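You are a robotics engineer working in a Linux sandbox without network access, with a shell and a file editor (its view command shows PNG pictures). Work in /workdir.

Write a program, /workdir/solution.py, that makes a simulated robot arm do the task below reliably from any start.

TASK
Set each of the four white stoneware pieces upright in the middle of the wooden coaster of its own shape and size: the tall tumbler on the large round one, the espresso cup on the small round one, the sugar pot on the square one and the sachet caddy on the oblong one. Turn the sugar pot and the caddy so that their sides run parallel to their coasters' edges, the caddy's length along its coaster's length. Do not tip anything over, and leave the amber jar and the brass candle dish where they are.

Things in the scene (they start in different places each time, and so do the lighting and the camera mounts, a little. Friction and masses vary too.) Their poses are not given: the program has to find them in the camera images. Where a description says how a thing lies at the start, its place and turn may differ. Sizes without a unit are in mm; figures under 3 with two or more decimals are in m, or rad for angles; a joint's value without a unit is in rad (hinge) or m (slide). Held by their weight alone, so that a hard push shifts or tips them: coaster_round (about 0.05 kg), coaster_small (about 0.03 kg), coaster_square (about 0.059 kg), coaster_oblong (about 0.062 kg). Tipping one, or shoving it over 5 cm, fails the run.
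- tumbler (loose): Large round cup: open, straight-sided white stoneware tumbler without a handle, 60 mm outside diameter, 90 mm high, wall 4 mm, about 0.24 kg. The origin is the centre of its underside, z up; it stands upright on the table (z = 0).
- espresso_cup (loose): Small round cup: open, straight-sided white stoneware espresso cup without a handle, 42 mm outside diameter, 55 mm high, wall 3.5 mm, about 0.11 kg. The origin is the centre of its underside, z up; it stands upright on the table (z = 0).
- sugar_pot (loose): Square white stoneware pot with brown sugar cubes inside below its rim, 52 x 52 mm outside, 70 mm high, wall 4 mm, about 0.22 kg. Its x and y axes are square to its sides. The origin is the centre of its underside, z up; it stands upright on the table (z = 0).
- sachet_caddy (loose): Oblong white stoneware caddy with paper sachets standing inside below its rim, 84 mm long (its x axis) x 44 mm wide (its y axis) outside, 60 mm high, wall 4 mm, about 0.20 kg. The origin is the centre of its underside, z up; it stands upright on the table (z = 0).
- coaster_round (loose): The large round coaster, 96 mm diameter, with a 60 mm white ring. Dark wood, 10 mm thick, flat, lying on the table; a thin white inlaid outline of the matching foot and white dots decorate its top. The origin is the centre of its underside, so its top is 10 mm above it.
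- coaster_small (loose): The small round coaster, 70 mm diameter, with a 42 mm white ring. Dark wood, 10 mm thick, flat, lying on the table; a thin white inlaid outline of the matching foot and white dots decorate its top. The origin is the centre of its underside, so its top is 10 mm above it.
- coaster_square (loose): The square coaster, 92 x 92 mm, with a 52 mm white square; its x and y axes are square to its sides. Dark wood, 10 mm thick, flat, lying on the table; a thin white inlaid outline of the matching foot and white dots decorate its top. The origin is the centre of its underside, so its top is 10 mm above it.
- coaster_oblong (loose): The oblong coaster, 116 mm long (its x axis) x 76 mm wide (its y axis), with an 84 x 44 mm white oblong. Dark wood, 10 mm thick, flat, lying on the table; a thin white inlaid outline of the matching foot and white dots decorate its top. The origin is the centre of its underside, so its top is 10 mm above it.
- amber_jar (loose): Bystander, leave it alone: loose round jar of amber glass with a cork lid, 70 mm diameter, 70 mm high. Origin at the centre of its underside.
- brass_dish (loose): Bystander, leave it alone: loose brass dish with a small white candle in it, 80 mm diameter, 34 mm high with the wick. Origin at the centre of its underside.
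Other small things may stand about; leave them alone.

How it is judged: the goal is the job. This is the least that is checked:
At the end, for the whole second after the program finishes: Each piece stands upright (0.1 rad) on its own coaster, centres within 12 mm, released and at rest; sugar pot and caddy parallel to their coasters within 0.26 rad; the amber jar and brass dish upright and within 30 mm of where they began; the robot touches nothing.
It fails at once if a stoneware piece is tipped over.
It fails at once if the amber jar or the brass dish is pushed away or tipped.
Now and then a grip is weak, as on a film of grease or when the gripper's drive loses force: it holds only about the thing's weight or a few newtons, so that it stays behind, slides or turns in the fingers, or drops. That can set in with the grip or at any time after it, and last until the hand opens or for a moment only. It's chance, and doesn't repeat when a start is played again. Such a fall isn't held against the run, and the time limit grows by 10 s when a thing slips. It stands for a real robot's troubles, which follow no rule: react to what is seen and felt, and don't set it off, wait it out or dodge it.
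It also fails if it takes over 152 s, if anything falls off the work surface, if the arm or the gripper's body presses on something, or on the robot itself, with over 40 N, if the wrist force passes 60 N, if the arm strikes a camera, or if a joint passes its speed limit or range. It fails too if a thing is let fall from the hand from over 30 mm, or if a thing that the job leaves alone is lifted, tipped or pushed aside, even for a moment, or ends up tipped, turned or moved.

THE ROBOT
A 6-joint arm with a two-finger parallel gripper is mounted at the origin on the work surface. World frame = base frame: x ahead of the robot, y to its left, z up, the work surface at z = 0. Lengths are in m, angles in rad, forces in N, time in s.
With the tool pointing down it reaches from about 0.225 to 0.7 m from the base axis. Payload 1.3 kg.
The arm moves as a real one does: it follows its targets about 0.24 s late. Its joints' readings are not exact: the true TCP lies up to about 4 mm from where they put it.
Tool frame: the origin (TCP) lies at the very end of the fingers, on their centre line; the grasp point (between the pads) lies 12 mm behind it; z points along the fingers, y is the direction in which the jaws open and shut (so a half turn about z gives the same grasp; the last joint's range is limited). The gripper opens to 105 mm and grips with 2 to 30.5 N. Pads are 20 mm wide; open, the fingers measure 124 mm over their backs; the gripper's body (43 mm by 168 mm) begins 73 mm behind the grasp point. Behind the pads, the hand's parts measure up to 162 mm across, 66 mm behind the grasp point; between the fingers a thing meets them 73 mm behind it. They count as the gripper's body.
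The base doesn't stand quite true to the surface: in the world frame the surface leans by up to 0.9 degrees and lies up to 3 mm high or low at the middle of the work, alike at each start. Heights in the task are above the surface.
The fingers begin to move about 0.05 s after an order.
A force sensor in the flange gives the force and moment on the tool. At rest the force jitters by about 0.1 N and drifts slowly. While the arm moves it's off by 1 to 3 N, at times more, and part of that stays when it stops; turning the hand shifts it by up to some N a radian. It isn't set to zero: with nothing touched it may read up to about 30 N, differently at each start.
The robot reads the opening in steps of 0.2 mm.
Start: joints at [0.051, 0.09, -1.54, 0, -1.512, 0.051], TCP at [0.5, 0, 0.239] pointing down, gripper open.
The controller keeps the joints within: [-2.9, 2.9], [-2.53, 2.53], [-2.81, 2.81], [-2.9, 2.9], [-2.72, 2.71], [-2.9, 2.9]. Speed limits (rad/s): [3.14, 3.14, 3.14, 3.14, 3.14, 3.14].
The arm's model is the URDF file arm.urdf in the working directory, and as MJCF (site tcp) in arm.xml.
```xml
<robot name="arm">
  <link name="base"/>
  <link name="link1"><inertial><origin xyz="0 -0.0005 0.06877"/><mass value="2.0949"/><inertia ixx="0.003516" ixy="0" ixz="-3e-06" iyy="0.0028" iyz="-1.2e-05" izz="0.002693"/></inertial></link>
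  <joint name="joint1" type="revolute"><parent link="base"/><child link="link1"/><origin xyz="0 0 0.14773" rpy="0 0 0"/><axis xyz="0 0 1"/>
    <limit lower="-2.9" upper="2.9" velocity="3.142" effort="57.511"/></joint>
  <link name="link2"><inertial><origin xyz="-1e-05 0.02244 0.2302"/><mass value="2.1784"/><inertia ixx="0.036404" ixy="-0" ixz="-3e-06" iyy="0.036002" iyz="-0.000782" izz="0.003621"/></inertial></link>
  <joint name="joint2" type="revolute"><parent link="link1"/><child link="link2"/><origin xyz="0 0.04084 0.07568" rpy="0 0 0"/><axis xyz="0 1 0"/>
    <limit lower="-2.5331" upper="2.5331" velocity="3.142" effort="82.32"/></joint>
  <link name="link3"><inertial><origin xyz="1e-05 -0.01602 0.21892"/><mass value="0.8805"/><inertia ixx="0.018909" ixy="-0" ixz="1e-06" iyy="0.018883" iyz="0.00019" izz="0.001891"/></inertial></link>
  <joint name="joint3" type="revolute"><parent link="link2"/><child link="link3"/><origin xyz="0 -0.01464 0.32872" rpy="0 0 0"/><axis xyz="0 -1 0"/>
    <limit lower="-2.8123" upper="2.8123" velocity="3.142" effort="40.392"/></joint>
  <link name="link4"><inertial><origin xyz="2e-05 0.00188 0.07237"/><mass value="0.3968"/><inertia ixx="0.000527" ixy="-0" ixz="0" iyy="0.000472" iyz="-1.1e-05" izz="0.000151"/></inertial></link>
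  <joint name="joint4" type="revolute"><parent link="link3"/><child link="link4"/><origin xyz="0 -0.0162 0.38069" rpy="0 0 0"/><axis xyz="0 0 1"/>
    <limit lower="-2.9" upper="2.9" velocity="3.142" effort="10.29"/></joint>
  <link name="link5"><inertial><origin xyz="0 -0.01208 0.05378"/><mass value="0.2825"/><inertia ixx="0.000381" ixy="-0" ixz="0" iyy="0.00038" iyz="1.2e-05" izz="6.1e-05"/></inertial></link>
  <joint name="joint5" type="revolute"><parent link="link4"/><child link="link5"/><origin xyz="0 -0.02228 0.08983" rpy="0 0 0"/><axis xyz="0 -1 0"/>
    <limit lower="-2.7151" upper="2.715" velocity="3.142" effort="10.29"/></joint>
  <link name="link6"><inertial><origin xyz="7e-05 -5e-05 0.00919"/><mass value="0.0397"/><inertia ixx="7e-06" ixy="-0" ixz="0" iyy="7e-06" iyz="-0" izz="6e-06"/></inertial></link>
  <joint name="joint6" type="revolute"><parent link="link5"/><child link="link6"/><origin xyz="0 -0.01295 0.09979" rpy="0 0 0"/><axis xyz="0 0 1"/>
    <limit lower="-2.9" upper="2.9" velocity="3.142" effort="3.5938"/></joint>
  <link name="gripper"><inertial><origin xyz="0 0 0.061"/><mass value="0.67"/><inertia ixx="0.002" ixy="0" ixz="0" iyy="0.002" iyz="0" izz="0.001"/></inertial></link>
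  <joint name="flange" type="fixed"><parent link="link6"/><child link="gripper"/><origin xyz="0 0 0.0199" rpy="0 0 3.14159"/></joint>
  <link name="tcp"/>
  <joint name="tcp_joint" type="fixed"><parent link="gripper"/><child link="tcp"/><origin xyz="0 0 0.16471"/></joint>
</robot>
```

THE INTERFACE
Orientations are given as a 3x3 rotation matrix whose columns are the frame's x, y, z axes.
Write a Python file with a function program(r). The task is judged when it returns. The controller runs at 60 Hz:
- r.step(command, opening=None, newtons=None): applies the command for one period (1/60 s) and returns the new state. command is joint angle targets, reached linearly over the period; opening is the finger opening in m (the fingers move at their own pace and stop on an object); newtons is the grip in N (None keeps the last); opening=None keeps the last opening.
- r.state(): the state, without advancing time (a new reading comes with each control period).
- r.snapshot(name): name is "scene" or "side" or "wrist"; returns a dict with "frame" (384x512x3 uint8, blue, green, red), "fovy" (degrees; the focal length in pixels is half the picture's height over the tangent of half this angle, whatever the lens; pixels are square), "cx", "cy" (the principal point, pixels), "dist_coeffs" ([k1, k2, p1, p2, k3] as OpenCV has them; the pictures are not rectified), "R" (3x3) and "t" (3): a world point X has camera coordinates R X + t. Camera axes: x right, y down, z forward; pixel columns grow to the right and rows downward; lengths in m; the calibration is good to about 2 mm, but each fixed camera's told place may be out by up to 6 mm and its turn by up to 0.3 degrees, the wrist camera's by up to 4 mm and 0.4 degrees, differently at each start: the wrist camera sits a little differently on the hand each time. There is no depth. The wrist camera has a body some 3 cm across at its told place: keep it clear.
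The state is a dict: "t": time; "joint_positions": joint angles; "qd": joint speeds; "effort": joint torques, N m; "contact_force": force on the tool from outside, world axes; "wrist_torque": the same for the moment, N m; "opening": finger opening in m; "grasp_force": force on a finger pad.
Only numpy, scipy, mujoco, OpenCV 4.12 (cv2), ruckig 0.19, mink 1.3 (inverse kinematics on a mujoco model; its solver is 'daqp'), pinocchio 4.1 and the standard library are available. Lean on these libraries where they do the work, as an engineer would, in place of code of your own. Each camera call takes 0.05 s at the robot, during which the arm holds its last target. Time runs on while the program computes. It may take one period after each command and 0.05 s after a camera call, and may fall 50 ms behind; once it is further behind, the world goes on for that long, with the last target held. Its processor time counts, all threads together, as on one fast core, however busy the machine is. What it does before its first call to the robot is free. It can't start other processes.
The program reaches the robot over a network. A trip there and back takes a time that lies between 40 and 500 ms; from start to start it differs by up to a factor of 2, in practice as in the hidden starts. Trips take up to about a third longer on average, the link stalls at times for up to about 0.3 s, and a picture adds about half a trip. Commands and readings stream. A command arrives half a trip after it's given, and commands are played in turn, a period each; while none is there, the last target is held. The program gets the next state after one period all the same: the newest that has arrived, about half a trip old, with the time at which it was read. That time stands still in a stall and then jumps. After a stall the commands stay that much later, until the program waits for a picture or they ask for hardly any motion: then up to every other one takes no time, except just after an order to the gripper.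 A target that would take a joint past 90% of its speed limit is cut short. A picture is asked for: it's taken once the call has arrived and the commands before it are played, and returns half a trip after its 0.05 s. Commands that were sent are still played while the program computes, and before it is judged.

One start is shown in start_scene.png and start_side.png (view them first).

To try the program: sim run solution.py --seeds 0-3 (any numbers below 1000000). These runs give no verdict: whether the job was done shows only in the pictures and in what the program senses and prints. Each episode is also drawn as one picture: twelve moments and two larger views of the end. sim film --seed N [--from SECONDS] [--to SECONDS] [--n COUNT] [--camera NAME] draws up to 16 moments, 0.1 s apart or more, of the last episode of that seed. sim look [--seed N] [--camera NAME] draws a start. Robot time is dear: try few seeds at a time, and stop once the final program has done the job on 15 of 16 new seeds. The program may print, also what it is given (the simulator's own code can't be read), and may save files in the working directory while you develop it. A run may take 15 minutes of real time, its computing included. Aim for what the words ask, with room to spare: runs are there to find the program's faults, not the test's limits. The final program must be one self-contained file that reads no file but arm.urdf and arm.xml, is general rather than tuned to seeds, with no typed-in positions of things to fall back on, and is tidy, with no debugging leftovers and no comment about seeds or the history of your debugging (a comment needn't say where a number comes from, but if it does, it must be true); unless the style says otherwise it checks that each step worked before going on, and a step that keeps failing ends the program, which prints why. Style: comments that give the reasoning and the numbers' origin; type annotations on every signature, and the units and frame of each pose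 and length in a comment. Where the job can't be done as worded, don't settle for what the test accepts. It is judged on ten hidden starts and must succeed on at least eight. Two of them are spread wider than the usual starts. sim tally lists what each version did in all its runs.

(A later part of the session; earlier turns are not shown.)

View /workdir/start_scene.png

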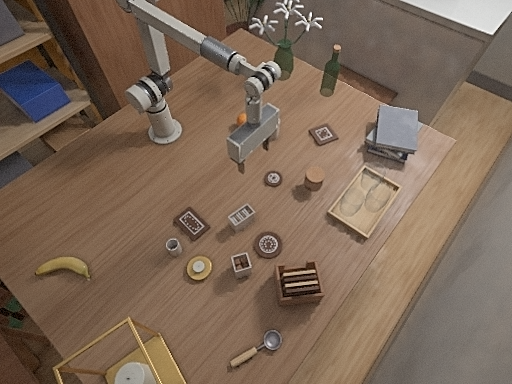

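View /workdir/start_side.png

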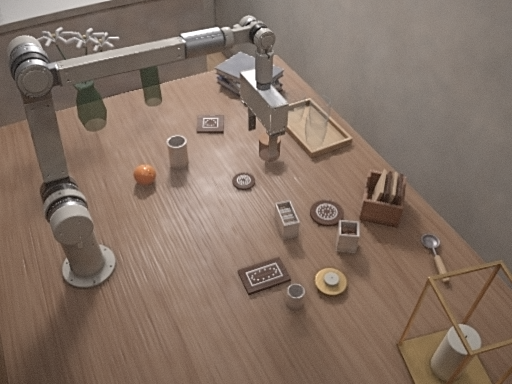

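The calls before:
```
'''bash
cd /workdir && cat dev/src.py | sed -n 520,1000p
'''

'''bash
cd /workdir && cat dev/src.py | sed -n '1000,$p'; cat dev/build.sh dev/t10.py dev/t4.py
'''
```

```text
        ridges = fuse(views, (view.ridges for view in views), self.plane(thing.height + lift))
        line = thing.band.inset(thing.band_width / 2)
        yaws = np.arange(0, line.period or 0.1, np.pi / 18)
        scores = []
        for yaw in yaws:
            distance = line.distance(kernel_cells(line.radius), pose_at(0, 0, 0, yaw))
            on, near = (np.exp(-(distance / width) ** 2 / 2) for width in (0.002, 0.005))
            scores.append(correlate(ridges, on / on.sum() - near / near.sum()))
        score = np.where(allowed, np.max(scores, axis=0), -1)
        poses = []
        for _ in range(3):
            cell = peak(score)
            yaw = yaws[np.argmax([layer[cell] for layer in scores])]
            poses.append(self.standing(CELLS[cell], yaw, lift))
            cv2.circle(score, (int(cell[1]), int(cell[0])), round(0.02 / CELL), -1, cv2.FILLED)
        return poses

    @staticmethod
    def vacant(poses: dict[Thing, Pose]) -> Array:
        """A mask of the cells on which a further thing could be centred, beside those at poses."""
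        vacant = np.ones(CELLS.shape[:2], bool)
        for thing, pose in poses.items():
            near = np.ix_(np.abs(CELLS[:, 0, 0] - pose[0]) < 0.1,
                          np.abs(CELLS[0, :, 1] - pose[1]) < 0.1)
            vacant[near] &= thing.body.distance(CELLS[near], pose) > 0.015
        return vacant

    def survey(self, views: Sequence[View]) -> list[Thing]:
        """Find everything in the views and calibrate on it; returns what was not found."""
        self.poses = {}
        sights = [(view, view.clear) for view in views]
        sightings: list[tuple[Thing, Marks]] = []
        # Coasters come first: the small one's ring could pass for the espresso cup's rim.
        for thing in COASTERS + PIECES:
            for guess in self.guesses(views, thing, self.vacant(self.poses)):
                # View by view, since they disagree by millimetres until calibrated.
                fits = [fit([sight], thing, guess, UPRIGHT) for sight in sights
                        if trace(*sight, thing, guess, 0.002).on_band.sum() >= HALF_OUTLINE]
                good = [each for each in fits if each.beats(GOOD_FIT)]
                # A tall neighbour may hide it in most views, so one sure fit will also do.
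                if 2 * len(good) > len(fits) or any(each.beats(SURE_FIT, 48) for each in good):
                    self.poses[thing] = max(good, key=lambda each: each.count).pose
                    sightings += [(thing, each.marks[0]) for each in good]
                    break
        missing = [thing for thing in COASTERS + PIECES if thing not in self.poses]
        if missing:
            return missing
        self.calibrate(sightings)
        for view in views:
            view.extrinsic = self.correction @ view.told
        missing = self.find_bystanders(views)
        self.map_strangers(views)
        return missing

    def calibrate(self, sightings: Sequence[tuple[Thing, Marks]]) -> None:
        """Adjust the camera's mount, the table's plane and all poses to all marks at once."""
        things, first = list(self.poses), dict(self.poses)
        # Scales of the unknowns [m, rad]; the mount's and the table's follow the task's bounds.
        mount_scale = np.array([0.004] * 3 + [0.007] * 3)
        surface_scale = np.array([0.01, 0.016, 0.016])
        thing_scale = np.array([0.02, 0.02, 0.2])

        def adopt(unknowns: Array) -> None:
            self.correction = matrix(unknowns[:6] * mount_scale)
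            self.surface = np.r_[0, 0, unknowns[6:9] * surface_scale, 0]
            for thing, change in zip(things, unknowns[9:].reshape(-1, 3) * thing_scale):
                pose = first[thing]
                self.poses[thing] = self.standing(pose[:2] + change[:2], pose[5] + change[2])

        def residuals(unknowns: Array) -> Array:
            adopt(unknowns)
            transforms = {thing: matrix(pose) for thing, pose in self.poses.items()}
            return np.concatenate([unknowns] + [
                marks.residuals(transforms[thing], self.correction @ marks.view.told)
                for thing, marks in sightings])

        count = 9 + 3 * len(things)
        adopt(optimize.leastsq(residuals, np.zeros(count), ftol=1e-3, epsfcn=1e-8,
                               maxfev=6 * count, full_output=True)[0])

    def find_bystanders(self, views: Sequence[View]) -> list[Thing]:
        """Find the dish and the jar as circles of their size and stuff; returns those missed."""
        missing = []
        # The dish's brass rim lies about a centimetre up; the candle makes up its height.
        for thing, height, stuff, core in ((DISH, 0.01, brass, wax), (JAR, JAR.height, cork, cork)):
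            plane = self.plane(height)
            cells = kernel_cells(thing.body.radius)
            distance = thing.body.distance(cells, np.zeros(6))
            score = roundness(views, plane, thing.body) * self.vacant(self.poses)
            # The stuff must be there on every side of the middle, and the core's in the middle.
            covered = fuse(views, map(stuff, views), plane)
            halves = [(distance < -0.004) & (sign * cells[..., axis] > 0.005)
                      for sign in (-1, 1) for axis in (0, 1)]
            score *= np.min([correlate(covered, half / half.sum()) for half in halves], axis=0)
            middle = distance < 0.01 - thing.body.radius
            score *= correlate(fuse(views, map(core, views), plane), middle / middle.sum())
            cell = peak(score)
            if score[cell] > 0.08:  # a third of the least that either was seen to score
                self.poses[thing] = self.standing(CELLS[cell], 0.0)
            else:
                missing.append(thing)
            #DBG print(thing.name, CELLS[cell], score[cell], (o:=score*(np.linalg.norm(CELLS-CELLS[cell],axis=-1)>0.03)).max().round(2), CELLS[peak(o)])
        return missing

    def map_strangers(self, views: Sequence[View]) -> None:
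        """Mark as taken every cell that no view shows as bare table or as a known thing."""
        free = np.zeros(CELLS.shape[:2], bool)
        for view in views:
            # Bare table keeps within these colour ratios, in glare and in shadow. Wooden things
            # may too, but their edges are sharper and stronger than a shadow's.
            contrast = cv2.morphologyEx(view.logs[..., 1], cv2.MORPH_GRADIENT, np.ones((7, 7)))
            odd = ((np.abs(view.yellowness) > 0.04) | (np.abs(view.warmth) > 0.22)
                   | (contrast > 0.55)).astype(np.float32)
            for thing, pose in self.poses.items():
                view.blank(odd, apply(matrix(pose), thing.hull(0.008)))
            free |= view.rectify((1 - odd) * view.clear, self.plane(0.015)) > 0.5
        taken = ndimage.binary_opening(~free, np.ones((3, 3)))
        self.stranger_distance = ndimage.distance_transform_edt(~taken) * CELL

    def refit(self, views: Sequence[View], thing: Thing) -> bool:
        """Update the pose of a thing that stands upright about where it is expected."""
        sights = [self.unhidden(view, thing) for view in views]
        pose = self.poses[thing]
        if thing in PIECES:
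            trial = fit(sights, thing, pose, FREE)
            #DBG print("  trial", thing.name, round(trial.quality, 2), trial.count, np.round((trial.pose - pose) * 1000, 1))
            if not (trial.beats(FAIR_FIT) and self.grounded(trial.pose)
                    and self.lean(trial.pose) < self.LEANING):
                return False
            pose = self.seated(trial.pose, thing)
        result = fit(sights, thing, pose, RESTING)
        #DBG print("  refit", thing.name, round(result.quality, 2), result.count, np.round((result.pose - self.poses[thing])[[0, 1, 2, 5]] * 1000, 1))
        if not result.beats(FAIR_FIT if thing in PIECES else GOOD_FIT):
            return False
        self.poses[thing] = result.pose
        return True

    def grounded(self, pose: Pose) -> bool:
        """Whether a piece could rest at the pose's height.

        A rim also fits its coaster's inlay, but only with the piece sunk into the table.
        """
        return -0.01 < pose[2] - self.standing(pose[:2], 0.0)[2] < 0.02

    def seated(self, pose: Pose, piece: Thing) -> Pose:
        """The upright pose under the same rim, on the coaster there or else on the table."""
        rim = along_axis(pose, piece.height)
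        height = max((coaster.height for coaster in COASTERS
                      if coaster.body.distance(rim[:2], self.poses[coaster]) < 0), default=0.0)
        return along_axis(self.standing(rim[:2], rim[5], height + piece.height), -piece.height)

    def refind(self, views: Sequence[View], piece: Thing) -> bool:
        """Search the views for a piece that may have moved or may lean on a coaster's edge."""
        sights = [(view, view.clear) for view in views]
        others = {thing: pose for thing, pose in self.poses.items()
                  if thing is not piece and thing not in COASTERS}
        near = np.linalg.norm(CELLS - self.poses[piece][:2], axis=-1) < 0.15
        for guess in self.guesses(views, piece, near & self.vacant(others), lift=0.005):
            result = fit(sights, piece, guess, FREE)
            result = fit(sights, piece, result.pose, FREE)
            #DBG print("refind", piece.name, round(result.quality, 2), result.count, np.round(result.pose, 3))
            if result.beats(GOOD_FIT, 2 * HALF_OUTLINE + 1) and self.grounded(result.pose):
                leaning = self.lean(result.pose) > self.LEANING
                self.poses[piece] = result.pose if leaning else self.seated(result.pose, piece)
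                return True
        return False

    def misplacement(self, piece: Thing) -> tuple[float, float, float]:
        """The piece's distance [m] from its coaster's middle, its turn and its lean [rad]."""
        pose, goal = self.poses[piece], self.poses[COASTER_OF[piece]]
        offset = apply(np.linalg.inv(matrix(goal)), pose[:3])[:2]
        turn = wrap(pose[5] - goal[5], piece.body.period)
        return float(np.linalg.norm(offset)), abs(turn), self.lean(pose)

    def clearance(self, points: Array, moving: Thing) -> Array:
        """Distance [m] from points [m, base frame] to the nearest thing but `moving`.

        Passing over a known thing counts as the height by which it is cleared. Anything else
        may be of any height.
        """
        index = np.moveaxis((points[..., :2] - CELLS[0, 0]) / CELL, -1, 0)
        gaps = [ndimage.map_coordinates(self.stranger_distance, index, order=1)]
        for thing, pose in self.poses.items():
            if thing is not moving:
                above = points[..., 2] - pose[2] - thing.height
                gaps.append(np.maximum(thing.body.distance(points[..., :2], pose), above))
        return np.min(gaps, axis=0)

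    def route(self, piece: Thing, start: Array, goal: Array) -> Array:
        """Points xy [m] from start to goal that keep the carried piece away from other things.

        A piece that falls on a coaster's edge may topple, so edges are crossed seldom and squarely.
        """
        cells = CELLS[::2, ::2]
        radius = max(piece.body.radius, piece.body.half[1] + FINGER_THICKNESS)
        tall = self.stranger_distance[::2, ::2]
        cost = np.ones(cells.shape[:2])
        for thing, pose in self.poses.items():
            distance = thing.body.distance(cells, pose)
            if thing in COASTERS:
                cost += 6 * ((distance > -0.005) & (distance < piece.body.radius + 0.005))
            elif thing is not piece:
                tall = np.minimum(tall, distance)
        cost += 60 * np.clip(1 - (tall - radius) / 0.03, 0, 2) ** 3  # rises within 30 mm
        span = np.linalg.norm(cells, axis=-1)
        outside = np.maximum(REACH[0] - span, span + radius - REACH[1])
        cost += 1000 * np.maximum(outside, 0)

        rows, cols = cost.shape
        node = np.arange(cost.size).reshape(rows, cols)
        tails, heads, lengths = [], [], []
        for di, dj in ((0, 1), (1, 0), (1, 1), (1, -1), (1, 2), (1, -2), (2, 1), (2, -1)):
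            tail = node[:rows - di, max(0, -dj):cols - max(0, dj)].ravel()
            tails.append(tail)
            heads.append(tail + di * cols + dj)
            lengths.append(np.hypot(di, dj) * (cost.flat[tail] + cost.flat[heads[-1]]))
        graph = sparse.csr_matrix((np.concatenate(lengths),
                                   (np.concatenate(tails), np.concatenate(heads))),
                                  shape=(cost.size, cost.size))
        first, last = (np.linalg.norm(cells - end, axis=-1).argmin() for end in (start, goal))
        towards_goal = sparse.csgraph.dijkstra(graph, False, last, True)[1]
        nodes = [first]
        while nodes[-1] != last:
            nodes.append(towards_goal[nodes[-1]])
        return smooth(np.vstack([start, cells.reshape(-1, 2)[nodes[1:-1]], goal]), 1.5)


# ----------------------------------------------------------------------------- the arm

class Arm:
    """Hand motions, the gripper and the wrist camera."""

    PERIOD = 1 / 60
    # The arm trails its targets by 0.24 s; after twice that it has all but stopped.
    SETTLING = 0.45
    # [rad/s] for the last and the first joint, well under their limit of 3.14.
    WRIST_RATE, BASE_RATE = 2.0, 1.3
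    HAND_TO_TOOL = np.diag([1.0, -1.0, -1.0, 1.0])

    def __init__(self, robot: Any) -> None:
        self.robot = robot
        self.joints = mink.Configuration(mujoco.MjModel.from_xml_path("arm.xml"))
        self.task = mink.FrameTask("tcp", "site", position_cost=1.0, orientation_cost=0.3)
        self.limits = [mink.ConfigurationLimit(self.joints.model)]
        self.state = robot.state()
        shot = robot.snapshot("wrist")
        self.joints.update(np.array(self.state["joint_positions"]))
        self.pose = self.reading()  # the hand's latest target [base frame]
        self.mount = told_extrinsic(shot) @ matrix(self.pose)  # hand frame to camera frame, as told
        self.first_view = View(shot, self.mount, self.state["opening"])

    def reading(self) -> Pose:
        """The hand's pose [base frame] by the latest joint readings."""
        joints = mink.Configuration(self.joints.model, np.array(self.state["joint_positions"]))
        tool = joints.get_transform_frame_to_world("tcp", "site").as_matrix()
        return vector(tool @ self.HAND_TO_TOOL, 0.0)

    def step(self, opening: float | None = None, newtons: float | None = None) -> None:
        """Send the present joint targets for one period."""
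        self.state = self.robot.step(self.joints.q, opening=opening, newtons=newtons)

    def aim(self, pose: Pose) -> None:
        """Move the joint targets to a hand pose [base frame] close to the last one."""
        self.task.set_target(mink.SE3.from_matrix(matrix(pose) @ self.HAND_TO_TOOL))
        for _ in range(2):
            velocity = mink.solve_ik(self.joints, [self.task], 1.0, "daqp", 1e-6,
                                     limits=self.limits)
            self.joints.integrate_inplace(velocity, 1.0)
        if np.abs(self.task.compute_error(self.joints)).max() > 0.002:
            raise Failure(f"the hand cannot reach {np.round(pose[:3], 3)}")
        self.pose = pose

    def follow(self, waypoints: Sequence[Pose], speed: float,
               alarm: Callable[[], bool] = lambda: False) -> bool:
        """Lead the hand through poses [base frame] at up to speed [m/s].

        Brakes and returns False if the alarm goes off. Does not wait for the arm to arrive.
        """
        path = np.vstack([self.pose, *waypoints])
        change = np.diff(path, axis=0)
        swing = np.diff(np.arctan2(path[:, 1], path[:, 0]))
        # Progress is counted in seconds at full speed, whichever motion is the slowest.
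        durations = np.max([np.linalg.norm(change[:, :3], axis=1) / speed,
                            np.linalg.norm(change[:, 3:5], axis=1) / 0.6,
                            np.abs(change[:, 5] - swing) / self.WRIST_RATE,
                            np.abs(swing) / self.BASE_RATE], axis=0)
        marks = np.r_[0, np.cumsum(durations + 1e-6)]
        even = np.linspace(0, marks[-1], int(marks[-1] / self.PERIOD) + 2)
        path = smooth(np.array([np.interp(even, marks, column) for column in path.T]).T, 3)

        generator, request, result = Ruckig(1, self.PERIOD), InputParameter(1), OutputParameter(1)
        request.target_position = [marks[-1]]
        # Full speed within half a second: gentle enough not to rock a piece in the fingers.
        request.max_velocity, request.max_acceleration, request.max_jerk = [1.0], [3.0], [20.0]
        alarmed, status = False, Result.Working
        while status == Result.Working:
            status = generator.update(request, result)
            result.pass_to_input(request)
            progress = result.new_position[0]
            self.aim(np.array([np.interp(progress, even, column) for column in path.T]))
            self.step()
            if not alarmed and alarm():
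                alarmed = True
                request.control_interface = ControlInterface.Velocity
        return not alarmed

    def travel(self, goal: Pose, speed: float) -> None:
        """Swing round the base to goal [base frame], so as not to cut in close to it."""
        path = np.linspace(self.pose, goal, 30)
        spans = np.linspace(np.hypot(*self.pose[:2]), np.hypot(*goal[:2]), 30)
        angles = np.linspace(bearing(self.pose), bearing(goal), 30)
        path[:, :2] = spans[:, None] * np.c_[np.cos(angles), np.sin(angles)]
        self.follow(path[1:], speed)

    def hold(self, seconds: float) -> list[dict[str, Any]]:
        """Keep still; returns the states read meanwhile."""
        states = []
        for _ in range(round(seconds / self.PERIOD)):
            self.step()
            states.append(self.state)
        return states

    def wait(self, done: Callable[[], bool], seconds: float) -> bool:
        """Keep still until done() or for at most seconds; returns done()."""
        for _ in range(round(seconds / self.PERIOD)):
            if done():
                return True
            self.step()
        return done()

    def arrived(self) -> bool:
        """Whether the readings, which come late, show the arm within about 0.5 mm of its target."""
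        return np.abs(self.state["joint_positions"] - self.joints.q).max() < 0.001

    def force(self) -> Array:
        """The force on the tool [N, base axes], averaged over 0.15 s at rest."""
        return np.mean([state["contact_force"] for state in self.hold(0.15)], axis=0)

    def open(self, opening: float) -> None:
        """Open the fingers to opening [m] and see that they got there."""
        self.step(opening=opening)
        if not self.wait(lambda: self.state["opening"] > opening - 0.003, 4.0):
            raise Failure("the fingers do not open")

    def look(self) -> View:
        """A picture from the wrist camera once the arm has come to rest."""
        self.hold(self.SETTLING)
        shot = self.robot.snapshot("wrist")
        self.step()
        return View(shot, self.mount, self.state["opening"])


# ----------------------------------------------------------------------------- the job

@dataclass
class Grasp:
    """How to move a piece; yaws in rad, base frame."""

    turn: float       # the hand's yaw less the piece's, while it is held
    pick_yaw: float   # the hand's yaw on taking the piece
    place_yaw: float  # the hand's yaw on setting it down
    width: float      # the piece's size between the jaws [m]

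    @property
    def opening(self) -> float:
        """The opening [m] for coming and going: 11 mm spare on each side."""
        return min(self.width + 0.022, MAX_OPENING)


class Job:
    """The task, step by step."""

    TIME_LIMIT, SLIP_BONUS = 152.0, 10.0  # [s], from the task
    ATTEMPTS = 5
    HOVER = 0.145  # TCP above the table [m]: 45 mm over the tumbler on its coaster
    # The fingertips go this far below the rim [m]. The piece hangs with its centre of mass
    # below the pads, and the hand's body stays higher than any of the task's things.
    DEPTH = 0.024
    # Heights of a carried piece's underside [m]; the lowest that clears everything is used.
    # At the first, a piece that slips out falls only a short way, yet is free of the fingers
    # before it lands even on a coaster, so it cannot be dragged over.
    CARRY_HEIGHTS = (0.042, 0.07, 0.105, 0.135, 0.185)
    CARRY_MARGIN = 0.015  # [m] twice the most that the trailing arm was seen to cut a corner
    GRIP = 12.0  # [N] on each pad: five times the heaviest piece's weight
    TRAVEL_SPEED, CARRY_SPEED, VERTICAL_SPEED = 0.5, 0.19, 0.13  # [m/s]
    # A trip, the arm's lag and braking add up to 0.9 s at worst, or 13 mm at this speed [m/s].
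    # The arm yields about 1 mm to 3 N, so should the piece fall out and the fingers come down
    # on its rim, the force stays under the wrist's limit of 60 N.
    LOWERING_SPEED = 0.015
    # A piece counts as placed within this offset [m], turn and lean [rad]: a third of the
    # offset and the turn that the task allows.
    PLACED = (0.004, 0.085, Scene.LEANING)

    def __init__(self, robot: Any) -> None:
        self.arm = Arm(robot)
        self.scene = Scene()
        self.deadline = self.TIME_LIMIT

    def run(self) -> None:
        """Move pieces until each has been seen in its place."""
        self.survey()
        attempts = dict.fromkeys(PIECES, 0)
        while todo := [piece for piece in PIECES if not self.placed(piece)]:
            # The lowest pieces first, but touching up a piece on its coaster comes last.
            piece = min(todo, key=lambda each: self.scene.misplacement(each)[0] < 0.01)
            attempts[piece] += 1
            if attempts[piece] > self.ATTEMPTS:
                raise Failure(f"the {piece.name} is not in place after {self.ATTEMPTS} tries")
            if self.arm.state["t"] > self.deadline - 16:
                raise Failure(f"no time is left to move the {piece.name}")
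            try:
                self.move(piece)
            except Setback as setback:
                self.say(f"the {piece.name} {setback}")
                self.withdraw()
                self.search(piece)
            else:
                self.withdraw()
                self.inspect(piece)
            offset, turn, _ = self.scene.misplacement(piece)
            self.say(f"the {piece.name} stands {offset * 1000:.1f} mm and {turn:.3f} rad "
                     "from its place")

    def say(self, news: str) -> None:
        """Print news with the robot's time."""
        print(f"{self.arm.state['t']:5.1f} s: {news}")

    def placed(self, piece: Thing) -> bool:
        """Whether the piece was last seen in its place."""
        return bool(np.all(np.less(self.scene.misplacement(piece), self.PLACED)))

    def look(self) -> View:
        """A picture from where the hand is, with the camera's calibration applied."""
        view = self.arm.look()
        view.extrinsic = self.scene.correction @ view.told
        return view

    def survey(self) -> None:
        """Photograph the table ahead of the arm and find everything on it."""
        def station(angle: float, span: float, z: float, tilt: float, twist: float) -> Pose:
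            """The hand span [m] out at a bearing and z [m] up, tilted outward and twisted [rad]."""
            c, s = np.cos(angle), np.sin(angle)
            return np.array([span * c, span * s, z, tilt * s, -tilt * c, angle + twist])

        # Tilted by 0.24 rad the camera looks straight down and sees some 0.75 m across, so
        # neighbouring pictures overlap. Those with the hand turned a quarter either way tell
        # an error in the camera's mount from a shift of the things.
        first = [station(-0.15, 0.55, 0.27, 0, -1.4),
                 *(station(angle, 0.50, 0.36, 0.24, 0) for angle in np.linspace(-0.8, 0.8, 5)),
                 station(0.15, 0.55, 0.27, 0, 1.4)]
        # Should something be missing, two higher sweeps look further in, out and to the sides.
        second = [*(station(angle, 0.36, 0.42, 0.24, 0) for angle in np.linspace(0.9, -0.9, 4)),
                  *(station(angle, 0.53, 0.42, 0.24, 0) for angle in np.linspace(-1.0, 1.0, 5))]
        views = [self.arm.first_view]
        for stations in (first, second):
            for pose in stations:
                self.arm.travel(pose, self.TRAVEL_SPEED)
                views.append(self.look())
            missing = self.scene.survey(views)
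            if not missing:
                return
        raise Failure("cannot find the " + ", the ".join(thing.name for thing in missing))

    def hover(self, xy: Array, yaw: float) -> Pose:
        """The hand's pose above xy [m, base frame], clear of everything."""
        return self.scene.standing(xy, yaw, self.HOVER)

    def withdraw(self) -> None:
        """Raise the empty hand clear of everything."""
        hand = self.arm.pose
        above = self.hover(hand[:2], hand[5])
        if hand[2] < above[2] - 0.001:
            # Along the fingers until they are past the rim, in case the hand leans.
            free = along_axis(hand, min(self.DEPTH + 0.01, above[2] - hand[2]))
            self.arm.follow([free, self.hover(free[:2], hand[5])], 1.5 * self.VERTICAL_SPEED)

    def inspect(self, piece: Thing) -> None:
        """Measure the piece below the hand, and its coaster if that is in sight."""
        views = [self.look()]
        if self.scene.refit(views, piece):
            self.scene.refit(views, COASTER_OF[piece])
```

```text
            self.scene.refit(views, COASTER_OF[piece])
        else:
            self.search(piece)

    def search(self, piece: Thing) -> None:
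        """Find a piece near its last known place, and measure anew what it may have shifted."""
        self.arm.step(opening=MAX_OPENING)
        centre = self.scene.poses[piece]
        twist = np.clip(self.arm.pose[5] - bearing(self.arm.pose), -2.2, 2.2)
        # Two pictures 10 cm apart give the rim's height and lean. The second is taken towards
        # the inner middle of the work, away from the clutter round it.
        middle = np.mean([pose[:2] for pose in self.scene.poses.values()], axis=0)
        inward = 0.7 * middle - centre[:2]
        places = [centre[:2], centre[:2] + 0.1 * inward / np.linalg.norm(inward)]
        for height, turn in ((0.2, twist), (0.26, 0.0)):
            views = []
            for x, y in places:
                angle, span = np.arctan2(y, x), np.clip(np.hypot(x, y), REACH[0], 0.69)
                xy = span * np.array([np.cos(angle), np.sin(angle)])
                self.arm.travel(self.scene.standing(xy, angle + turn, height), self.TRAVEL_SPEED)
                views.append(self.look())
            if self.scene.refind(views, piece):
                for thing in PIECES + COASTERS:
                    distance = np.linalg.norm((self.scene.poses[thing] - centre)[:2])
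                    if thing is not piece and distance < 0.15:
                        self.scene.refit(views, thing)
                return
        raise Failure(f"cannot find the {piece.name} standing; it may have fallen over")

    def hand_pose(self, piece: Thing, pose: Pose, yaw: float) -> Pose:
        """The hand, at yaw [rad], on a piece at pose [base frame]."""
        return np.r_[along_axis(pose, piece.height - self.DEPTH)[:5], yaw]

    def target(self, piece: Thing) -> Pose:
        """The piece's pose in the middle of its coaster [base frame]."""
        coaster = COASTER_OF[piece]
        return along_axis(self.scene.poses[coaster], coaster.height)

    def choose_grasp(self, piece: Thing) -> Grasp:
        """The hand's yaws that leave it the most room at both ends, with little turning."""
        start, goal = self.scene.poses[piece], self.target(piece)
        period = piece.body.period
        # The undersides of the hand's body and of the 3 cm camera [m, hand frame].
        body = lattice((-BODY_HALF_X, BODY_HALF_X), np.linspace(-BODY_HALF_Y, BODY_HALF_Y, 9),
                       [CARRIAGE_Z])
        camera = (np.linalg.inv(self.arm.mount)[:3, 3]
                  + lattice((-0.015, 0.015), (-0.015, 0.015), [-0.015]))

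        def options(pose: Pose, turn: float, opening: float) -> list[tuple[float, float]]:
            """Each yaw the last joint can give the hand at pose, with its cost in lack of room."""
            backs = opening / 2 + FINGER_THICKNESS
            tips = lattice((-FINGER_HALF_WIDTH, 0, FINGER_HALF_WIDTH), (-backs, backs), [0])
            points = np.vstack([body, camera, tips])
            costs = []
            for yaw in pose[5] + turn + np.arange(-3 * np.pi, 3 * np.pi, period or np.pi / 12):
                if abs(yaw - bearing(pose)) < 2.5:  # the last joint stops at 2.9
                    placed = apply(matrix(self.hand_pose(piece, pose, yaw)), points)
                    room = self.scene.clearance(placed, piece).min()
                    # Glass may go unseen, so the hand had best not jut out beyond the reach.
                    jut = max(0.0, np.hypot(*placed[:, :2].T).max() - REACH[1])
                    costs.append((yaw, 20 * max(0.0, 1 - room / 0.02) ** 2 + 100 * jut))
            return costs

        grasps = []
        # The caddy is taken across its width unless only the other way leaves room.
        for turn, extra in ((0.0, 0.0), (np.pi / 2, 3.0))[:2 if period == np.pi else 1]:
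            grasp = Grasp(turn, 0.0, 0.0, 2 * piece.body.half[0 if turn else 1])
            places = options(goal, turn, grasp.opening)
            for pick, pick_cost in options(start, turn, grasp.opening):
                for place, place_cost in places:
                    turning = 0.5 * abs(place - pick) + 0.3 * abs(pick - self.arm.pose[5])
                    winding = 0.2 * (abs(pick - bearing(start)) + abs(place - bearing(goal)))
                    grasps.append((extra + pick_cost + place_cost + turning + winding,
                                   Grasp(turn, pick, place, grasp.width)))
        return min(grasps, key=lambda each: each[0])[1]

    def plan_carry(self, piece: Thing, grasp: Grasp, hand: Pose) -> list[Pose]:
        """Hand poses [base frame] from above the piece to above its coaster, as low as is safe."""
        points = self.scene.route(piece, hand[:2], self.target(piece)[:2])
        # The last joint turns in mid-route, not at the ends where room is tightest. Its angle,
        # not the yaw, is what runs evenly, so that a detour cannot take it past its limit.
        bearings = np.arctan2(points[:, 1], points[:, 0])
        first, last = hand[5] - bearings[0], grasp.place_yaw - bearings[-1]
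        share = np.clip(np.linspace(-0.2, 1.2, len(points)), 0, 1)
        yaws = bearings + first + (last - first) * share
        # The foot is taken 14 mm lower than it hangs, in case the piece slides in the fingers.
        foot = apply(matrix(self.nominal_hold(piece, grasp)), piece.body.samples(-0.014)[0])
        backs = grasp.width / 2 + FINGER_THICKNESS
        tips = lattice((-FINGER_HALF_WIDTH, FINGER_HALF_WIDTH), (-backs, backs), [0])
        load = np.vstack([foot, tips])
        for height in self.CARRY_HEIGHTS:
            path = [self.scene.standing(xy, yaw, height + piece.height - self.DEPTH)
                    for xy, yaw in zip(points, yaws)]
            swept = np.array([apply(matrix(pose), load) for pose in path])
            if self.scene.clearance(swept, piece).min() > self.CARRY_MARGIN:
                break
        return path

    def nominal_hold(self, piece: Thing, grasp: Grasp) -> Pose:
        """The piece's pose in the hand frame if it has not slipped."""
        return pose_at(0, 0, self.DEPTH - piece.height, -grasp.turn)

    def move(self, piece: Thing) -> None:
        """Take the piece and set it on its coaster; leaves the hand open round it."""
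        grasp = self.choose_grasp(piece)
        self.arm.step(opening=grasp.opening, newtons=self.GRIP)
        expected = self.scene.poses[piece]
        self.arm.travel(self.hover(along_axis(expected, piece.height)[:2], grasp.pick_yaw),
                        self.TRAVEL_SPEED)
        # A leaning piece has just been measured in two pictures, which one cannot better.
        if self.scene.lean(expected) < Scene.LEANING and not self.scene.refit([self.look()], piece):
            raise Setback("is not where it was last seen")
        start = self.scene.poses[piece]
        yaw = grasp.pick_yaw + wrap(start[5] + grasp.turn - grasp.pick_yaw, piece.body.period)
        hand = self.hand_pose(piece, start, yaw)
        path = self.plan_carry(piece, grasp, hand)

        self.grip(hand, grasp)
        held = self.lift(piece, grasp, start)
        self.deliver(piece, grasp, held, path)

    def lowered(self, piece: Thing, hand: Pose) -> Pose:
        """The upright hand pose [base frame] that holds the piece there at the lowest height."""
        return self.scene.standing(hand[:2], hand[5],
                                   self.CARRY_HEIGHTS[0] + piece.height - self.DEPTH)

    def lift(self, piece: Thing, grasp: Grasp, start: Pose) -> Pose:
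        """Raise the piece from start [base frame]; returns its pose in the hand frame."""
        hand = self.arm.pose
        # Straight up first, so that a leaning piece is free before it is righted.
        self.carry(piece, grasp, [at_height(hand, hand[2] + 0.015), self.lowered(piece, hand)],
                   self.VERTICAL_SPEED)
        nominal = self.nominal_hold(piece, grasp)
        held = self.measure_held(piece, grasp, self.look(), nominal)
        slid = np.linalg.norm((held - nominal)[:3]) > 0.01
        if (slid or self.weak()) and self.scene.lean(start) < Scene.LEANING:
            # A fresh grip is safer, and here the piece is known to stand well.
            self.set_down(piece, grasp, held, start)
            raise Setback("was held weakly and put back")
        return held

    def deliver(self, piece: Thing, grasp: Grasp, held: Pose, path: Sequence[Pose]) -> None:
        """Carry the piece (at held in the hand frame) along path [base frame] to its coaster."""
        high = path[0][2] > self.arm.pose[2] + 0.001
        # Each leg ends at rest, lest the trailing arm cut the corner over a neighbour.
        if high:
            self.carry(piece, grasp, path[:1], self.VERTICAL_SPEED)
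            self.arm.hold(Arm.SETTLING)
        self.carry(piece, grasp, path[1:], self.CARRY_SPEED)
        if high:
            self.arm.hold(Arm.SETTLING)
            self.carry(piece, grasp, [self.lowered(piece, path[-1])], self.VERTICAL_SPEED)
        # Piece and coaster in one picture: the arm's and the camera's errors largely drop out.
        view = self.look()
        held = self.measure_held(piece, grasp, view, held)
        self.scene.poses[piece] = vector(view.hand @ matrix(held), 0.0)
        self.scene.refit([view], COASTER_OF[piece])
        self.set_down(piece, grasp, held, self.target(piece))

    def grip(self, hand: Pose, grasp: Grasp) -> None:
        """Bring the hand down to a pose [base frame] and close it on the piece there."""
        arm = self.arm
        arm.open(grasp.opening)
        resting = arm.force()

        def struck() -> bool:
            # Motion alone puts the sensor off by up to 3 N, at times more.
            return np.linalg.norm(arm.state["contact_force"] - resting) > 8

        if arm.follow([along_axis(hand, self.DEPTH + 0.015), hand], self.VERTICAL_SPEED, struck):
            arm.wait(lambda: arm.arrived() or struck(), 1.2)
        if struck() or np.linalg.norm(arm.pose[:3] - hand[:3]) > 0.001:
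            raise Setback("was in the fingers' way")
        for _ in range(3):
            # The order goes past the piece, so that its loss shows as the fingers closing further.
            arm.step(opening=grasp.width - 0.016, newtons=self.GRIP)
            arm.wait(lambda: arm.state["opening"] < grasp.width + 0.003, 2.5)
            arm.hold(0.25)  # for the fingers to seat and the force to build
            square = abs(arm.state["opening"] - grasp.width) < 0.003
            if square and not self.weak():
                return
            arm.open(grasp.opening)
            if not square:
                raise Setback("was not gripped squarely")
            self.say("the grip is weak and is taken anew")
        raise Setback("could not be gripped firmly")

    def weak(self) -> bool:
        """Whether the pads press much less than they were told to."""
        return self.arm.state["grasp_force"] < 0.6 * self.GRIP

    def lost(self, grasp: Grasp) -> bool:
        """Whether the fingers have closed further than the piece would let them."""
        return self.arm.state["opening"] < grasp.width - 0.005

    def note_loss(self, piece: Thing, hand: Pose) -> Setback:
        """Record that the piece left the hand at a pose [base frame]."""
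        self.deadline += self.SLIP_BONUS
        self.scene.poses[piece] = self.scene.standing(hand[:2], hand[5])
        return Setback("slipped out of the fingers")

    def carry(self, piece: Thing, grasp: Grasp, path: Sequence[Pose], speed: float,
              enough: Callable[[], bool] = lambda: False) -> None:
        """Lead the hand through poses [base frame] until enough(), or the piece is lost."""
        where: list[Pose] = []

        def alarm() -> bool:
            if self.lost(grasp):
                where.append(self.arm.reading())
            return bool(where) or enough()

        self.arm.follow(path, speed, alarm)
        if where:
            raise self.note_loss(piece, where[0])

    def measure_held(self, piece: Thing, grasp: Grasp, view: View, expected: Pose) -> Pose:
        """The piece's pose in the hand frame, from a view taken just now."""
        if self.lost(grasp):
            raise self.note_loss(piece, self.arm.pose)
        # The camera looks in between the fingers, so they do not hide what they hold.
        sights = [(view.from_hand(), view.outside_hand(grasp.width + 0.02))]
        upright = np.r_[expected[:3], 0, 0, expected[5]]
        best = max((fit(sights, piece, along_axis(upright, -slide), SLIDING)
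                    for slide in (0, 0.008, 0.016)), key=lambda each: each.quality)
        # Shadows on the rim can feign a lean of 0.15 rad; a true one that small rights itself.
        swung = fit(sights, piece, best.pose, SWINGING)
        #DBG print("held", piece.name, round(best.quality, 2), best.count, np.round((best.pose - self.nominal_hold(piece, grasp))[:3] * 1000, 1), "swung", round(swung.quality, 2), swung.pose[4].round(3), "force", round(self.arm.state["grasp_force"], 1))
        if abs(swung.pose[4]) > 0.15 and swung.quality > best.quality + 0.05:
            best = swung
        # The fingers feel the piece, so a fair fit will do. Failing that, set_down() still
        # feels for the ground and the result is checked.
        return best.pose if best.beats(FAIR_FIT) else expected

    def set_down(self, piece: Thing, grasp: Grasp, held: Pose, goal: Pose) -> None:
        """Stand the piece (at held in the hand frame) at goal [base frame] and let go of it."""
        arm = self.arm
        yaw = arm.pose[5] + held[5]
        goal = np.r_[goal[:5], yaw + wrap(goal[5] - yaw, piece.body.period)]
        hand = vector(matrix(goal) @ np.linalg.inv(matrix(held)), arm.pose[5])
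        hanging = arm.force()[2]

        def support() -> float:
            """The upward force [N] that has come on the hand."""
            return arm.state["contact_force"][2] - hanging

        for _ in range(8):
            if arm.pose[2] > hand[2] + 0.002:
                # Centre the piece, then go down to just short of where it should touch.
                centred = at_height(hand, max(arm.pose[2] - 0.006, hand[2] + 0.002))
                path = [centred, along_axis(hand, 0.001)]
            else:
                # The readings come too late to end a steady descent gently, so go on in steps.
                path = [along_axis(arm.pose, -0.0012)]
            self.carry(piece, grasp, path, self.LOWERING_SPEED, lambda: support() > 5)
            arm.wait(lambda: arm.arrived() or support() > 5, 1.0)
            borne = arm.force()[2] - hanging
            #DBG print("  support", round(borne, 2), round((arm.pose[2] - hand[2]) * 1000, 1), arm.state["t"])
            if self.lost(grasp):
                raise self.note_loss(piece, arm.pose)
            # Well above the expected height, only a force beyond the sensor's errors counts.
            if borne > (5 if arm.pose[2] > hand[2] + 0.004 else 1.5):
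                break
        else:
            if arm.pose[2] > hand[2]:
                raise Failure(f"something keeps the {piece.name} from being lowered")
            # The hand is below its place, so the piece stands and slides in a weak grip.
            self.say(f"the {piece.name} is let go without its support being felt")
        self.scene.poses[piece] = goal
        arm.open(grasp.opening)


def program(r: Any) -> None:
    """Do the job, or say why it cannot be done."""
    job = Job(r)
    try:
        job.run()
        print("All four pieces stand on their coasters.")
    except Failure as failure:
        print(f"Stopped: {failure}.")
    job.arm.wait(job.arm.arrived, 1.5)
#!/bin/sh
# src.py -> solution.py (no debug lines) and dev/dbg.py (debug lines + recorder)
cd /workdir
grep -v '#DBG' dev/src.py > solution.py
{ sed 's/#DBG //' dev/src.py; cat dev/rec.py; } > dev/dbg.py
import sys,pickle,glob,time,io,contextlib; sys.path.insert(0,'dev')
import dbg
from dbg import *
np.set_printoptions(precision=2,suppress=True,linewidth=190)
M=np.eye(4); M[:3,:3]=[[0.001,-0.9588,-0.2841],[1,0.0008,0.0008],[-0.0006,-0.2841,0.9588]]; M[:3,3]=[0.0754,0.0191,-0.146]; M=np.linalg.inv(M)@Arm.HAND_TO_TOOL
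seen=set()
for f in sorted(glob.glob('data/r*.pkl')):
    S,l=pickle.load(open(f,'rb')); V=[View(x,M,0.105) for x in S[:8]]; sc=Scene(); b=io.StringIO()
    with contextlib.redirect_stdout(b): miss=sc.survey(V)
    key=tuple(np.round(sc.poses[POT][:2],2))
    if key in seen: continue
    seen.add(key); txt=f[5:-4]+str(miss)
    for th,z,r0,r1 in ((JAR,.07,0,.028),(DISH,.01,.028,.036),(DISH,.01,0,.008)):
        d=np.linalg.norm(CELLS-sc.poses[th][:2],axis=-1); m=(d>=r0)&(d<r1)
        vals=[[np.median(v.rectify(c,sc.plane(z))[m]) for c in (v.warmth,v.yellowness)] for v in V if v.rectify(v.clear,sc.plane(z))[m].min()>.9]
        txt+=f' | w{np.min(vals,0)[0]:5.2f}..{np.max(vals,0)[0]:5.2f} y{np.min(vals,0)[1]:5.2f}..{np.max(vals,0)[1]:5.2f}'
    gaps=[sc.clearance(apply(matrix(p),t.body.samples(0)[0]),t).min() for t,p in sc.poses.items()]
    sd=[ndimage.map_coordinates(sc.stranger_distance,((apply(matrix(p),t.body.samples(0)[0])[:,:2]-CELLS[0,0])/CELL).T,order=1).min() for t,p in sc.poses.items()]
    r=[np.hypot(*p[:2]) for p in sc.poses.values()]; bb=[bearing(p) for p in sc.poses.values()]
    L=[x.split() for x in b.getvalue().replace('[',' ').replace(']',' ').splitlines()]
    print(txt,f'gap {min(gaps):.3f} str {min(sd):.3f} r {min(r):.2f}..{max(r):.2f} b {min(bb):.2f}..{max(bb):.2f}',[(round(float(x[4]),2),float(x[5])) for x in L])
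class R:
    def state(s): return l[0][3]
    def snapshot(s,n): return S[0]
    def step(s,*a,**k): return l[0][3]
for z in (0.03,0.145,0.26):
    for end in (0.85,0.15):
        A=Arm(R())
        try: A.travel(pose_at(.5,0,z),.5); A.travel(pose_at(end,0,z),.1)
        except Failure as e: print(z,e)
import sys,pickle,glob,time; sys.path.insert(0,'dev')
from dbg import *
np.set_printoptions(precision=4,suppress=True,linewidth=170)
M=np.eye(4); M[:3,:3]=[[0.001,-0.9588,-0.2841],[1,0.0008,0.0008],[-0.0006,-0.2841,0.9588]]; M[:3,3]=[0.0754,0.0191,-0.146]; M=np.linalg.inv(M)@Arm.HAND_TO_TOOL
out=[]
for k,f in enumerate(sorted(glob.glob(sys.argv[1]))):
    v,l=pickle.load(open(f,'rb')); t0=time.time(); V=[View(x,M,0.105) for x in v if x['name']=='wrist'][:8]; t1=time.time()
    S=Scene(); print(f,[m.name for m in S.survey(V)],round(t1-t0,2),round(time.time()-t1,2)); print(vector(S.correction,0)*1000,S.surface*1000)
    im=np.dstack([fuse(V,[np.exp(v.logs[...,c]) for v in V],S.plane(0.01)) for c in range(3)])*1.15
    im[S.stranger_distance==0]*=[1,0.5,0.5]; im=cv2.resize(np.clip(im,0,255).astype(np.uint8),None,fx=2,fy=2)
    px=lambda p:((p[...,:2]-CELLS[0,0])/CELL*2+.5)[...,::-1].round().astype(np.int32)
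    for th,p in S.poses.items(): cv2.polylines(im,[cv2.convexHull(px(apply(matrix(p),th.body.samples(0)[0])))],True,(0,255,0))
    J=Job.__new__(Job); J.scene=S; J.arm=Arm.__new__(Arm); J.arm.mount=M; J.arm.pose=pose_at(.5,0,.2,0)
    for pc in PIECES:
        t0=time.time(); g=J.choose_grasp(pc); t1=time.time(); h=J.hand_pose(pc,S.poses[pc],g.pick_yaw); path=np.array(J.plan_carry(pc,g,h))
        print(pc.name,np.array([g.turn,g.pick_yaw,g.place_yaw]),'height',round(path[0][2]-S.standing(path[0][:2],0)[2]-pc.height+J.DEPTH,3),'len',np.linalg.norm(np.diff(path[:,:2],axis=0),axis=1).sum().round(2),round(t1-t0,2),round(time.time()-t1,2))
        cv2.polylines(im,[px(path)],False,(0,0,255))
        for p in (path[0],path[-1]): cv2.polylines(im,[px(apply(matrix(p),lattice([0],[-.084,.084],[0])))],False,(0,255,255))
        S.poses[pc]=J.target(pc); J.arm.pose=path[-1]
    out.append(im[::-1,::-1])
while len(out)%2: out.append(out[0]*0)
cv2.imwrite('/tmp/f.png',np.vstack([np.hstack(out[i:i+2]) for i in range(0,min(len(out),8),2)]))
```

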